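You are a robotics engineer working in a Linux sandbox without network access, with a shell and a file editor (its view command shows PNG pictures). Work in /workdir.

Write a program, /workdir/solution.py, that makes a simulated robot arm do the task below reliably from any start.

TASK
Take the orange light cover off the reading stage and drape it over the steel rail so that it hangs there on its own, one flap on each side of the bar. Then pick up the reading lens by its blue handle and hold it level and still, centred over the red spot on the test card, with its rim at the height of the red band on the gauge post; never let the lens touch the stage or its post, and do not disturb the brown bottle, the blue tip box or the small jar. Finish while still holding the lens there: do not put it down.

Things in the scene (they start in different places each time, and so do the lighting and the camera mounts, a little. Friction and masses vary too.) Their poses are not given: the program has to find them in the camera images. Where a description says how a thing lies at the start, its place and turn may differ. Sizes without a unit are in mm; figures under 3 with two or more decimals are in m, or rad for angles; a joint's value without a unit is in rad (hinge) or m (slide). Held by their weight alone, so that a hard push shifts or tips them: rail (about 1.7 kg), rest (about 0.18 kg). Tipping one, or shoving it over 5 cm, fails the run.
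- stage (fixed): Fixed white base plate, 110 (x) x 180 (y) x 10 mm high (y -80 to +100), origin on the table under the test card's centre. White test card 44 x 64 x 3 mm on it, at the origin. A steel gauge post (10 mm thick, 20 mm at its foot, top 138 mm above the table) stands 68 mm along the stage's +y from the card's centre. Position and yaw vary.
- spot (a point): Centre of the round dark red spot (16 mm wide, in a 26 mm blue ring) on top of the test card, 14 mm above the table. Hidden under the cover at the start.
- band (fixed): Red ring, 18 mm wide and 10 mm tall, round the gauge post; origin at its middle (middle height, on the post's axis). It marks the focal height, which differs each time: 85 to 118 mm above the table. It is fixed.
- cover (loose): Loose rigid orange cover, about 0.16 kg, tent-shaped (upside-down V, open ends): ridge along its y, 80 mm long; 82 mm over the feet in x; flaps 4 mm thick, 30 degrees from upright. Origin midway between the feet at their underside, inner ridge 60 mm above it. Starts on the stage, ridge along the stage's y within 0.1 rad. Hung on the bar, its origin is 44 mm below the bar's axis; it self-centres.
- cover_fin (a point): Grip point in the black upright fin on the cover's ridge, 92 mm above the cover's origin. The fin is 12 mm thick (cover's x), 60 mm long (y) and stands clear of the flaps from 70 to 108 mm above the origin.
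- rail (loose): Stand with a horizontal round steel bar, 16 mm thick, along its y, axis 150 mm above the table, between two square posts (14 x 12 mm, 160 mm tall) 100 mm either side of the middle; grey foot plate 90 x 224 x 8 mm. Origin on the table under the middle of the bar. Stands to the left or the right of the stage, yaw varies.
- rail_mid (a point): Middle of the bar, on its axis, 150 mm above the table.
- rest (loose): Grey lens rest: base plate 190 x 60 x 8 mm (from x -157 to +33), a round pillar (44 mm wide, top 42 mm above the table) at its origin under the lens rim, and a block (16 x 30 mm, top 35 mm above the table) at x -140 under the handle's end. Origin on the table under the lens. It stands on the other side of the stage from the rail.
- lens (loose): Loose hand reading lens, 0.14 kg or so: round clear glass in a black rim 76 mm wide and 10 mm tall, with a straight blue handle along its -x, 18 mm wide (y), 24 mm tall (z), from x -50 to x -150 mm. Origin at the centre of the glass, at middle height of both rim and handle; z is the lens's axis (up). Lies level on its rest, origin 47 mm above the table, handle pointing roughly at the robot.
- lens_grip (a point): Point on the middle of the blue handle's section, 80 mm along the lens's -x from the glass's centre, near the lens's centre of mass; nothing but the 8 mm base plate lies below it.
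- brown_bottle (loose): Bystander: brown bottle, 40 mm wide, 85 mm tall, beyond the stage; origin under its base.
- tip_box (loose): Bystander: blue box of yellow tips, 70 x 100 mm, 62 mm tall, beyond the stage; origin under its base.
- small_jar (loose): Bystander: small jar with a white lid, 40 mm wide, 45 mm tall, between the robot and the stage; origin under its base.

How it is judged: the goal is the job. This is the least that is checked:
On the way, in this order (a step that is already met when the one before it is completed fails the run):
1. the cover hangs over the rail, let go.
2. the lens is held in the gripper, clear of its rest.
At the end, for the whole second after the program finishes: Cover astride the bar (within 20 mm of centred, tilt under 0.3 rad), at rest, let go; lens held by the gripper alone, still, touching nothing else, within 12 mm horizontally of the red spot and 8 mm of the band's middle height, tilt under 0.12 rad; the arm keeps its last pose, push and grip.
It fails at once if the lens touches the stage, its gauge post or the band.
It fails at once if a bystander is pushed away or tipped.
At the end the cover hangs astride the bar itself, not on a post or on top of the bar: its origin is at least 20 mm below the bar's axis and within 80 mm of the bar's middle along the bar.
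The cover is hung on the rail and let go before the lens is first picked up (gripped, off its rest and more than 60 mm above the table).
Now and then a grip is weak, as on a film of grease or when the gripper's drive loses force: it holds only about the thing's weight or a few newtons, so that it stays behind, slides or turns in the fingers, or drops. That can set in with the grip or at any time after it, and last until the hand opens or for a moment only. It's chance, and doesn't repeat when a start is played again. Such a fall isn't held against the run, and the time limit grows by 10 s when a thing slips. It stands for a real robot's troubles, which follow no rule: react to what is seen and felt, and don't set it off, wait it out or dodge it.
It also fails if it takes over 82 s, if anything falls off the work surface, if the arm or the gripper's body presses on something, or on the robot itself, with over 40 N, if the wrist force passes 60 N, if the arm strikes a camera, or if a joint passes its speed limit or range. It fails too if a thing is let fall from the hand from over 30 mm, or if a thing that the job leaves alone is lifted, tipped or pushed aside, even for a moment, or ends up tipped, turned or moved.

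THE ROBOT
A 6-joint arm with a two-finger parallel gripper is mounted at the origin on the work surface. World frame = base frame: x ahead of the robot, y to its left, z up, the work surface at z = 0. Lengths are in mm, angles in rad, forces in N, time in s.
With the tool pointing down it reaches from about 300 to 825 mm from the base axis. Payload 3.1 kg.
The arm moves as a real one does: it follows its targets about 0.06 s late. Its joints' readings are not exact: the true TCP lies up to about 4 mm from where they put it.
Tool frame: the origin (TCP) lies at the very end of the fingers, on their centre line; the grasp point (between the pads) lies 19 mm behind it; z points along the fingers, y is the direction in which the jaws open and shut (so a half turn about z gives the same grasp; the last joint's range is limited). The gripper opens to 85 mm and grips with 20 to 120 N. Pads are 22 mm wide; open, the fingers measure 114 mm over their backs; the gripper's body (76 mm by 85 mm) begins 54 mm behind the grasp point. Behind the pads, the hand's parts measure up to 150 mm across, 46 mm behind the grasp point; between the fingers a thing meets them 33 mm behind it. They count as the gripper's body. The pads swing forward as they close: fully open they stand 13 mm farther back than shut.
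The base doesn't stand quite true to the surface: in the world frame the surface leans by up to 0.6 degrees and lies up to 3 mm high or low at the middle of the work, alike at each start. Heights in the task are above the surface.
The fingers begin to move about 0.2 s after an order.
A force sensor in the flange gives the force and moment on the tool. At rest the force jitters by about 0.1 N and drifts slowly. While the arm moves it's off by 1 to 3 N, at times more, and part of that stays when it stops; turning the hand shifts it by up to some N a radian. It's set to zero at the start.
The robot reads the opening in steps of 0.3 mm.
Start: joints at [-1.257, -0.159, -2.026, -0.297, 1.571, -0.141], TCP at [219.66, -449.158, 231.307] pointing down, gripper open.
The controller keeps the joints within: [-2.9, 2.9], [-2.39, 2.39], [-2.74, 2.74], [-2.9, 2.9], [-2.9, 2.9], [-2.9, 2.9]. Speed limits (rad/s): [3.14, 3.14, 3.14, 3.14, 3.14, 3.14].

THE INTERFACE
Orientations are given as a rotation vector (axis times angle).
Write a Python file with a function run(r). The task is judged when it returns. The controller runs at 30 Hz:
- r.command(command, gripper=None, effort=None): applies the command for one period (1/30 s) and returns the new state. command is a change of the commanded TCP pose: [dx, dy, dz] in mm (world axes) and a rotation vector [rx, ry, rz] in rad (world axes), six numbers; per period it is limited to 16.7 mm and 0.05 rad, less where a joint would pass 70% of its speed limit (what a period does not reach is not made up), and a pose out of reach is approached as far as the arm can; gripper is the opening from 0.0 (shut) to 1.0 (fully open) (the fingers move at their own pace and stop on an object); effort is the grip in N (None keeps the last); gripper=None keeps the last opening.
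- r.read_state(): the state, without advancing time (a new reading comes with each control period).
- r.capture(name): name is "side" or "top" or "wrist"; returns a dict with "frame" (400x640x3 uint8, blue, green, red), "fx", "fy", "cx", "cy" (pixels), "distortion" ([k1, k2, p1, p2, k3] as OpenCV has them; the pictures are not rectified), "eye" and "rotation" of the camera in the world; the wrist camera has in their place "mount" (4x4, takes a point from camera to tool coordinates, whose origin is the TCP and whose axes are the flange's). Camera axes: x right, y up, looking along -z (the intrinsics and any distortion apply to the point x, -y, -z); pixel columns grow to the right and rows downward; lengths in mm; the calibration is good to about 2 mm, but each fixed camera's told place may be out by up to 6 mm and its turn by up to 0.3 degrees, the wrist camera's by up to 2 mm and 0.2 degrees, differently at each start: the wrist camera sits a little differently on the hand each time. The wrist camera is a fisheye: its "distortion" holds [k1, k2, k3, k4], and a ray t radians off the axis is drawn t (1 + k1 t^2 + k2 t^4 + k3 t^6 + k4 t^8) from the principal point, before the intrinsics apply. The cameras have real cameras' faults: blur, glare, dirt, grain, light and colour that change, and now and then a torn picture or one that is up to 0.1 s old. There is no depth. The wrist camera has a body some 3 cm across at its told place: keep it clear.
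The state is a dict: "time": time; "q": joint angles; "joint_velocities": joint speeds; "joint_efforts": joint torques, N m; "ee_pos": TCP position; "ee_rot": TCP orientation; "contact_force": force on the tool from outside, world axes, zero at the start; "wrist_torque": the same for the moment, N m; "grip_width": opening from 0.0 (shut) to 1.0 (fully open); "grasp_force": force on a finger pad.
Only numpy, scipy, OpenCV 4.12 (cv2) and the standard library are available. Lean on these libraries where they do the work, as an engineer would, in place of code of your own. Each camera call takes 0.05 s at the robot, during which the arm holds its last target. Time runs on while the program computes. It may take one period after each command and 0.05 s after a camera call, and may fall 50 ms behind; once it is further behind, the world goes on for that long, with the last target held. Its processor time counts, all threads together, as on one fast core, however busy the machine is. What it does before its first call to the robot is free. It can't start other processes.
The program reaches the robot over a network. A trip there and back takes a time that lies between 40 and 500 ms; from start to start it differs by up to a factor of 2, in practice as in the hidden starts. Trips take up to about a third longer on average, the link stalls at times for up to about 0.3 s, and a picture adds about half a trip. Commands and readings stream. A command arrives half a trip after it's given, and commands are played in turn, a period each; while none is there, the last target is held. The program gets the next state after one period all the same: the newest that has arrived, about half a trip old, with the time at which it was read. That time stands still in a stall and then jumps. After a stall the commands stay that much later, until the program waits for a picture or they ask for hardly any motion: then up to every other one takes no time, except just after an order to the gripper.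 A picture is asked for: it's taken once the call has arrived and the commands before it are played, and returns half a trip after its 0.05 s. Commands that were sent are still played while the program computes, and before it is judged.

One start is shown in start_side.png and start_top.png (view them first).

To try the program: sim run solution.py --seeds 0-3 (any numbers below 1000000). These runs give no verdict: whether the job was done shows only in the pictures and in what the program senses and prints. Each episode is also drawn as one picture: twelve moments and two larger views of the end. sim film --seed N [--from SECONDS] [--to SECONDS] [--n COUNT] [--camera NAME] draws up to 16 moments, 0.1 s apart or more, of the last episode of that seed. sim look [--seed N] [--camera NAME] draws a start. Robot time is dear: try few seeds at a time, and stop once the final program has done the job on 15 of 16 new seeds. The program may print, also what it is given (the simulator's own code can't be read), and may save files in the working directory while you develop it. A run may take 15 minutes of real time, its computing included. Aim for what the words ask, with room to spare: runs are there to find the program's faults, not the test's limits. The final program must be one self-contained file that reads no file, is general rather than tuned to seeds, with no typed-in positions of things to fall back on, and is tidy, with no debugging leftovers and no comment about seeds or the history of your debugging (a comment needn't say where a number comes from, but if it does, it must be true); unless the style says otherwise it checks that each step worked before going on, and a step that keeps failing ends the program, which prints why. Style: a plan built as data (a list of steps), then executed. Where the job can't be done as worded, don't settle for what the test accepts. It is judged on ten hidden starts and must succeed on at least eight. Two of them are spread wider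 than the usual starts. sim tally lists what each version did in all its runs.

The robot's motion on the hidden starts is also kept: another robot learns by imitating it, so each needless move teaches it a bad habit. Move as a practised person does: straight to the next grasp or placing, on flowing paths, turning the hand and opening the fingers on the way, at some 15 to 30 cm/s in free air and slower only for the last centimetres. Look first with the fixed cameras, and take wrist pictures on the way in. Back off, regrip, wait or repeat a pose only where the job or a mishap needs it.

View /workdir/start_side.png

View /workdir/start_top.png

```bash
cd /workdir; ls -la; sim --help; sim run --help; sim look --help; sim film --help; nproc; python3 -V; python3 -c "import cv2, scipy, numpy; print(cv2.__version__, scipy.__version__, numpy.__version__)"
```

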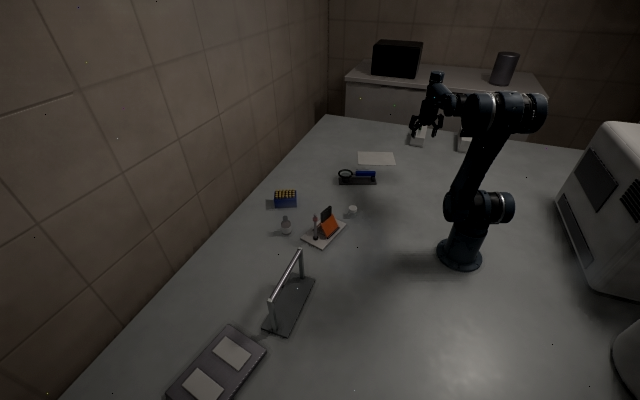

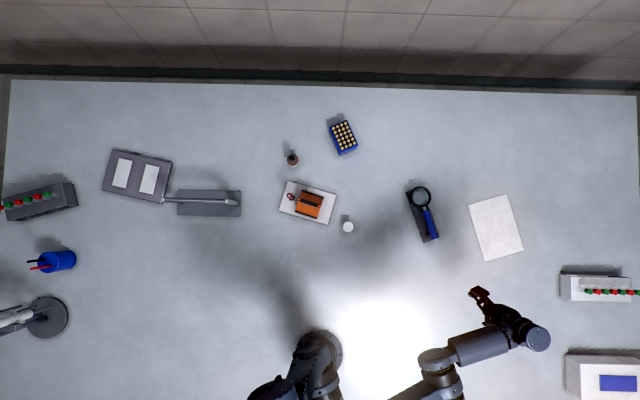

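```text
total 544
drwxr-xr-x  3 agent agent   4096 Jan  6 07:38 .
drwxr-xr-x 23 root  root    4096 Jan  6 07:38 ..
drwxr-xr-x  2 agent agent   4096 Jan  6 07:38 pics
-rw-r--r--  1 agent agent 250401 Jan  1  1970 start_side.png
-rw-r--r--  1 agent agent 290038 Jan  1  1970 start_top.png
usage: sim [-h] {run,look,film,tally} ...

positional arguments:
  {run,look,film,tally}

options:
  -h, --help            show this help message and exit
usage: sim run [-h] [--seeds SEEDS] [--film] program

positional arguments:
  program

options:
  -h, --help     show this help message and exit
  --seeds SEEDS
  --film
usage: sim look [-h] [--seed SEED] [--camera CAMERA]

options:
  -h, --help       show this help message and exit
  --seed SEED
  --camera CAMERA
usage: sim film [-h] [--seed SEED] [--from START] [--to STOP] [--n N]
                [--camera CAMERA]

options:
  -h, --help       show this help message and exit
  --seed SEED
  --from START
  --to STOP
  --n N
  --camera CAMERA
4
Python 3.13.15
4.12.0 1.16.1 2.3.5
```

```bash
cd /workdir; mkdir -p dev data; cat > dev/p0.py <<'E'
import numpy as np, cv2, pickle, time
def run(r):
    out={}
    s=r.read_state(); print(s)
    for n in ("top","side","wrist"):
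        c=r.capture(n); out[n]=c
        print(n,{k:v for k,v in c.items() if k!='frame'}, r.read_state()['time'])
    out['s']=s
    pickle.dump(out,open('/workdir/data/p0_%d.pkl'%int(time.time()*10),'wb'))
    for i in range(30):
        s=r.command([0,0,3,0,0,0]); print(round(s['time'],3),np.round(s['ee_pos'],1))
E
sim run dev/p0.py --seeds 0; ls -R data pics; for s in 1 2 3; do sim look --seed $s; done; sim tally
```

```text
seed 0: ran (2.73 s)
  peaks (forces smoothed over 0.04 s; joint_speed as a share of its limit): {'wrist_N': 1.19, 'joint_speed': 0.09}
  printed:
    {'time': 0.0, 'q': array([-1.25637322, -0.15852277, -2.02644314, -0.28908626,  1.5720444 ,
           -0.14100321]), 'joint_velocities': array([-5.28227507e-04, -9.68235460e-04,  4.95887696e-04, -2.25161067e-04,
           -1.29094840e-03,  5.36200385e-05]), 'joint_efforts': array([-1.44360453e-02, -2.34678294e+01,  2.76510415e+01, -4.60049926e+00,
            2.94647927e-03,  5.00636226e-03]), 'ee_pos': array([ 219.63409888, -447.1409261 ,  229.54092464]), 'ee_rot': array([-2.66037531,  1.65936321,  0.00838998]), 'contact_force': array([0., 0., 0.]), 'wrist_torque': array([-5.98847270e-05, -8.42597240e-04,  5.09695833e-04]), 'grasp_force': 0.0, 'grip_width': 1.0011709601873537}
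    top {'fx': 361.48333333333335, 'fy': 361.06666666666666, 'cx': 319.04166666666663, 'cy': 198.56666666666666, 'distortion': array([-0.05472,  0.0615 ,  0.0004 ,  0.00075, -0.02051]), 'eye': array([ 429.56768631,   -1.71388186, 1259.00798656]), 'rotation': array([ 0.07218004, -0.06425877, -1.55883194])} 0.1
    side {'fx': 291.9277777777778, 'fy': 291.9277777777778, 'cx': 324.2888888888889, 'cy': 207.89444444444445, 'distortion': array([0., 0., 0., 0., 0.]), 'eye': array([232.04127374, 859.05651791, 831.16904806]), 'rotation': array([ 0.21215638, -1.226653  , -2.55610051])} 0.2167
    wrist {'fx': 419.3, 'fy': 419.0, 'cx': 319.5, 'cy': 199.5, 'distortion': array([-0.012,  0.   ,  0.   ,  0.   ]), 'mount': array([[-3.63983911e-04,  9.57920333e-01,  2.87033977e-01,
             7.35396832e+01],
           [ 9.99999920e-01,  3.96968288e-04, -5.67184196e-05,
             8.73420983e+00],
           [-1.68275114e-04,  2.87033933e-01, -9.57920400e-01,
            -1.43331056e+02],
           [ 0.00000000e+00,  0.00000000e+00,  0.00000000e+00,
             1.00000000e+00]])} 0.35
    0.383 [ 219.7 -447.2  229.7]
    0.425 [ 219.7 -447.2  229.7]
    0.458 [ 219.7 -447.3  230.5]
    0.483 [ 219.7 -447.4  232.1]
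    0.525 [ 219.9 -448.   236.4]
    0.55 [ 220.  -448.4  239.3]
    0.592 [ 220.2 -448.8  243.9]
    0.625 [ 220.2 -448.8  247.1]
    0.658 [ 220.2 -448.9  250.2]
    0.692 [ 220.2 -448.9  253.1]
    0.717 [ 220.2 -448.9  255.2]
    0.717 [ 220.2 -448.9  255.2]
    0.792 [ 220.2 -448.8  261.2]
    0.817 [ 220.3 -449.   263.3]
    0.858 [ 220.2 -449.   265.9]
    0.892 [ 220.1 -448.7  267.9]
    0.917 [ 220.1 -448.6  269.7]
    0.958 [ 220.  -448.7  273.5]
    0.992 [ 220.  -448.9  276.8]
    1.025 [ 220. -449.  280.]
    1.05 [ 220.  -449.   282.3]
    1.092 [ 220. -449.  286.]
    1.125 [ 220. -449.  289.]
    1.158 [ 220. -449.  292.]
    1.183 [ 220.  -449.   294.2]
    1.217 [ 220.  -449.   297.2]
    1.258 [ 220. -449.  301.]
    1.292 [ 220. -449.  304.]
    1.317 [ 220.  -449.   306.2]
    1.35 [ 220.  -449.   309.2]
seed 0 drawn, picture: /workdir/pics/film_1_0.png
1 run
data:
p0_17992211071.pkl

pics:
film_1_0.png
picture: /workdir/pics/look_1.png
picture: /workdir/pics/look_2.png
picture: /workdir/pics/look_3.png
version 1, dev/p0.py: 1 runs, on seeds 0; peak wrist force 1 N, highest fall 0 mm, largest shift of a thing to be left alone 0 mm
The program as it stands hasn't run.
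```

View /workdir/pics/look_1.png

View /workdir/pics/look_2.png

View /workdir/pics/film_1_0.png

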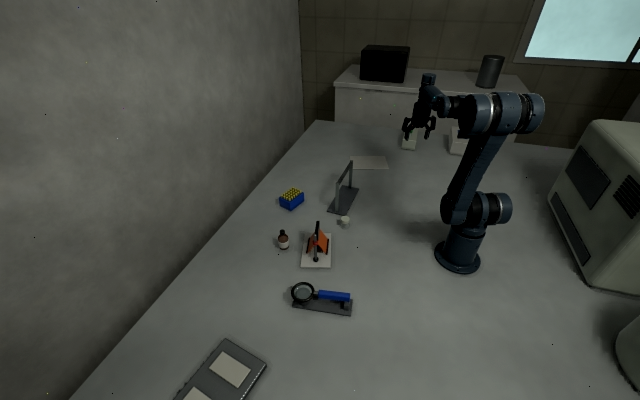

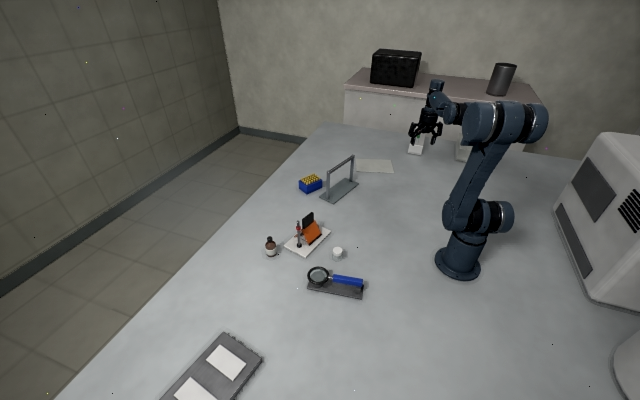

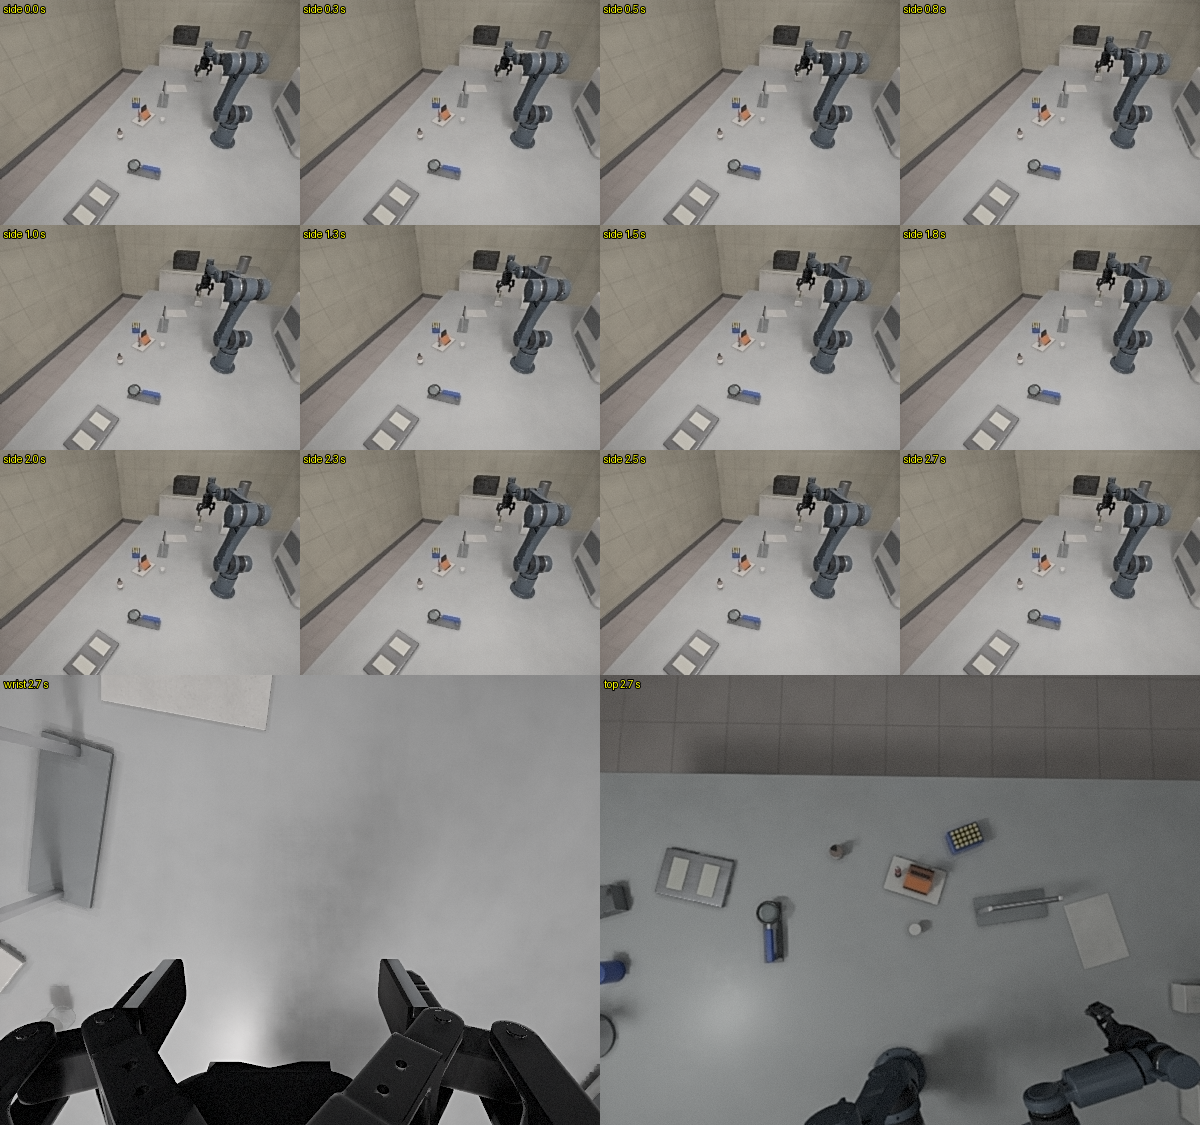

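```bash
cd /workdir; mkdir -p looks; time (for s in $(seq 1 16); do for c in top side; do p=$(sim look --seed $s --camera $c | awk '{print $2}'); cp $p looks/${c}_$s.png; done; done); python3 -c "
import cv2,numpy as np
ims=[cv2.imread(f'looks/top_{s}.png')[80:300,90:560] for s in range(1,17)]
print(ims[0].shape)
cv2.imwrite('pics/m.png',np.vstack([np.hstack(ims[i*4:i*4+4]) for i in range(4)]))
ims=[cv2.resize(cv2.imread(f'looks/side_{s}.png')[130:370,200:440],None,fx=1.8,fy=1.8,interpolation=cv2.INTER_CUBIC) for s in range(1,17)]
cv2.imwrite('pics/m2.png',np.vstack([np.hstack(ims[i*4:i*4+4]) for i in range(4)]))
"
```

View /workdir/pics/m.png

View /workdir/pics/m2.png

```text
(220, 470, 3)

real	0m45.549s
user	0m0.925s
sys	0m0.375s
```

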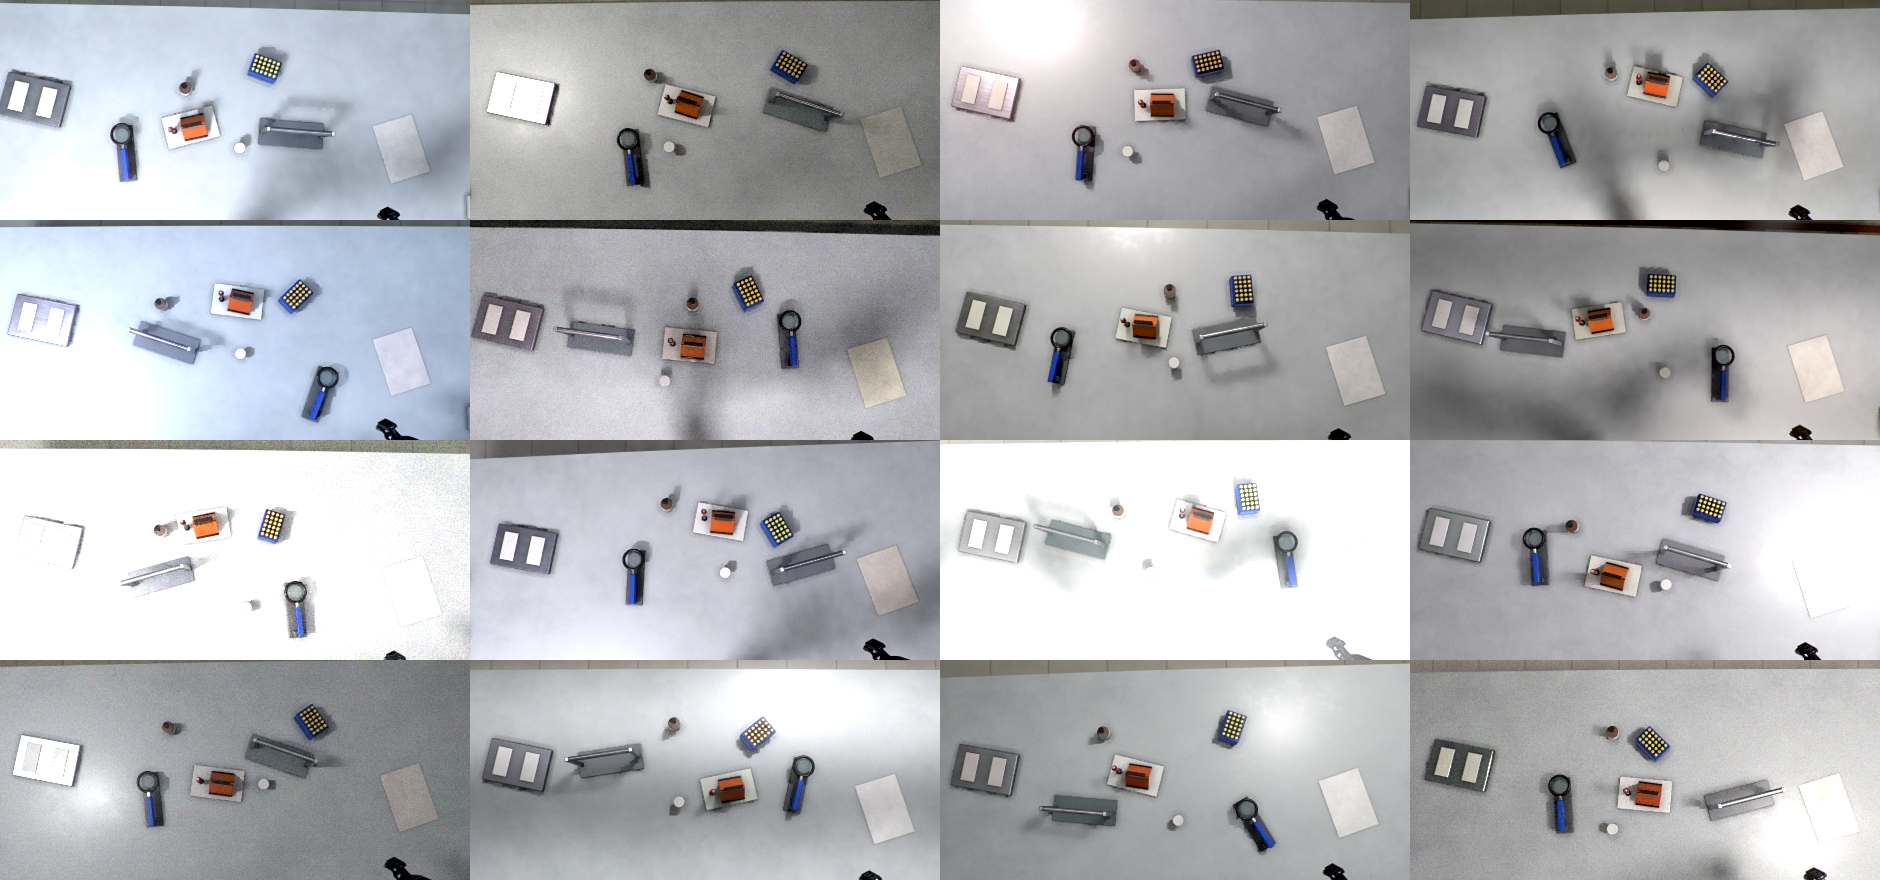

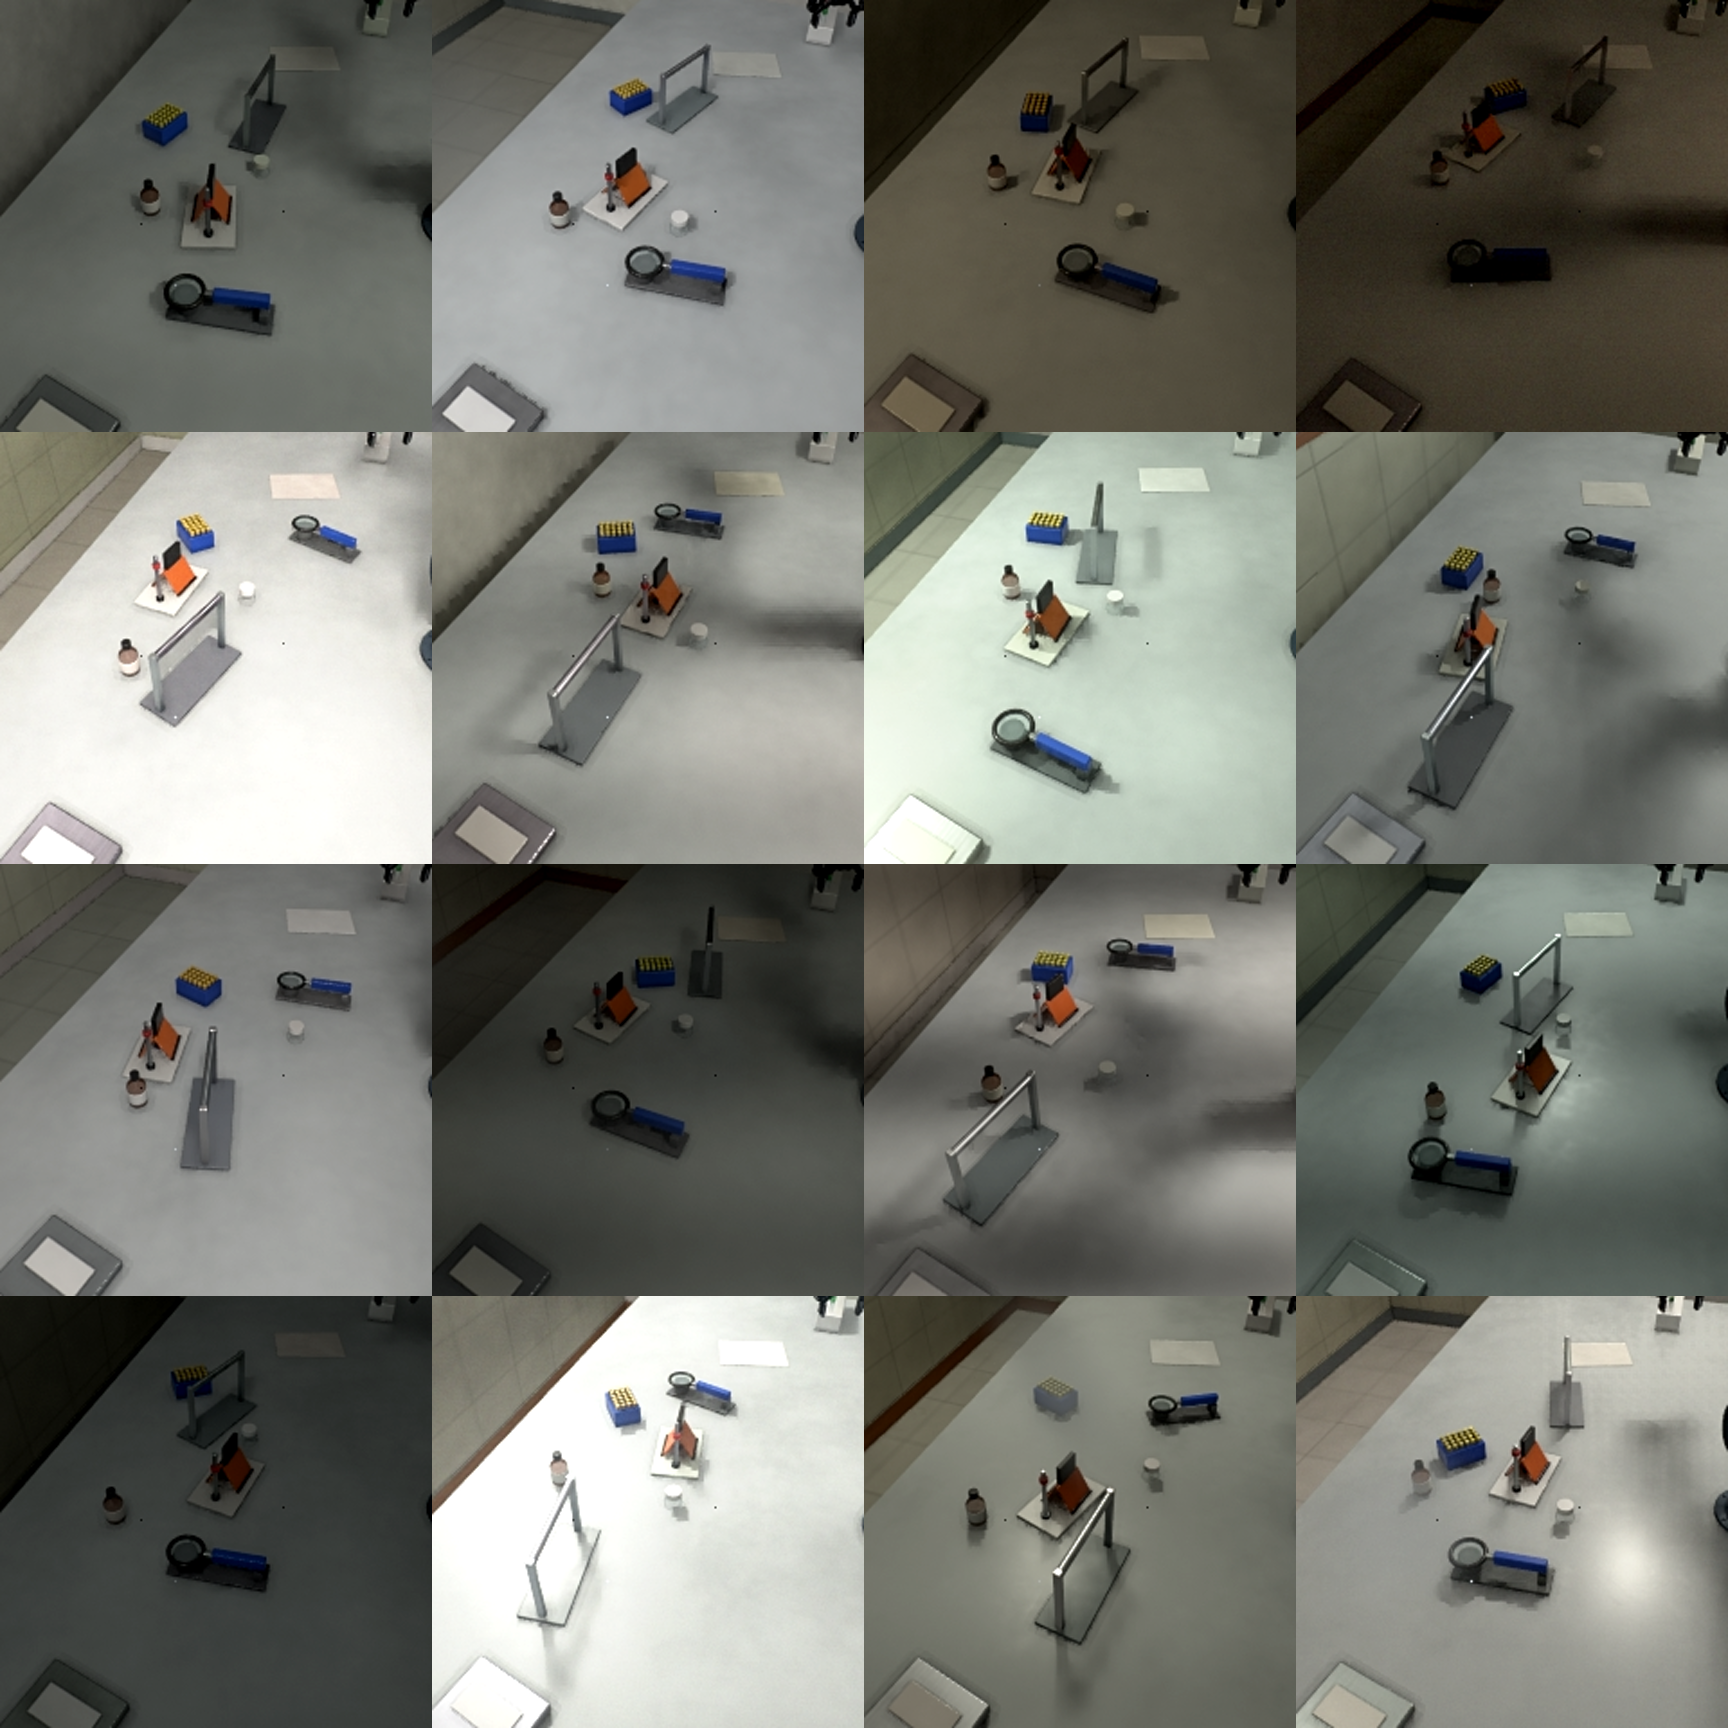

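```bash
cd /workdir; rm data/*; cat > dev/p0.py <<'E'
import numpy as np, pickle, os
def run(r):
    out={}
    for n in ("top","side","wrist"):
        out[n]=r.capture(n)
    out['s']=r.read_state()
    print(out['s']['time'], out['top']['eye'].round(), out['side']['eye'].round())
    pickle.dump(out,open('/workdir/data/still_%d.pkl'%int(abs(out['top']['eye'][0])*1000),'wb'))
    print(int(abs(out['top']['eye'][0])*1000))
E
sim run dev/p0.py --seeds 1-16 > dev/o.txt; grep -v -e peaks -e printed -e drawn dev/o.txt; ls data
```

```text
seed 1: ran (1.64 s)
    0.3167 [ 429.   19. 1241.] [249. 857. 827.]
    428911
seed 2: ran (1.64 s)
    0.325 [ 427.  -10. 1242.] [234. 867. 835.]
    426731
seed 3: ran (1.67 s)
    0.35 [ 456.  -13. 1275.] [249. 870. 824.]
    455664
seed 4: ran (1.64 s)
    0.325 [ 446.  -10. 1265.] [225. 868. 825.]
    445621
seed 5: ran (1.96 s)
    0.625 [ 433.   -2. 1272.] [238. 856. 845.]
    432778
seed 6: ran (1.72 s)
    0.4 [ 425.    3. 1239.] [234. 883. 818.]
    424560
seed 7: ran (1.66 s)
    0.3333 [ 414.   -2. 1249.] [225. 853. 825.]
    413781
seed 8: ran (1.7 s)
    0.375 [ 429.   12. 1275.] [257. 877. 826.]
    428912
seed 9: ran (1.66 s)
    0.3333 [ 444.   -7. 1258.] [224. 880. 830.]
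    443664
seed 10: ran (1.67 s)
    0.35 [ 425.   -9. 1262.] [243. 882. 824.]
    425277
seed 11: ran (1.65 s)
    0.3333 [ 4.400e+02 -1.000e+00  1.275e+03] [249. 845. 835.]
    440292
seed 12: ran (1.64 s)
    0.325 [ 437.   12. 1247.] [250. 879. 845.]
    437229
seed 13: ran (1.67 s)
    0.3417 [ 453.    9. 1270.] [255. 860. 837.]
    453016
seed 14: ran (1.64 s)
    0.325 [ 458.   13. 1250.] [225. 850. 840.]
    458139
seed 15: ran (1.69 s)
    0.3583 [ 459.  -13. 1268.] [252. 862. 826.]
    458621
seed 16: ran (1.67 s)
    0.35 [ 4.16e+02 -1.00e+00  1.24e+03] [228. 879. 812.]
    415801
16 run
still_413781.pkl
still_415801.pkl
still_424560.pkl
still_425277.pkl
still_426731.pkl
still_428911.pkl
still_428912.pkl
still_432778.pkl
still_437229.pkl
still_440292.pkl
still_443664.pkl
still_445621.pkl
still_453016.pkl
still_455664.pkl
still_458139.pkl
still_458621.pkl
```

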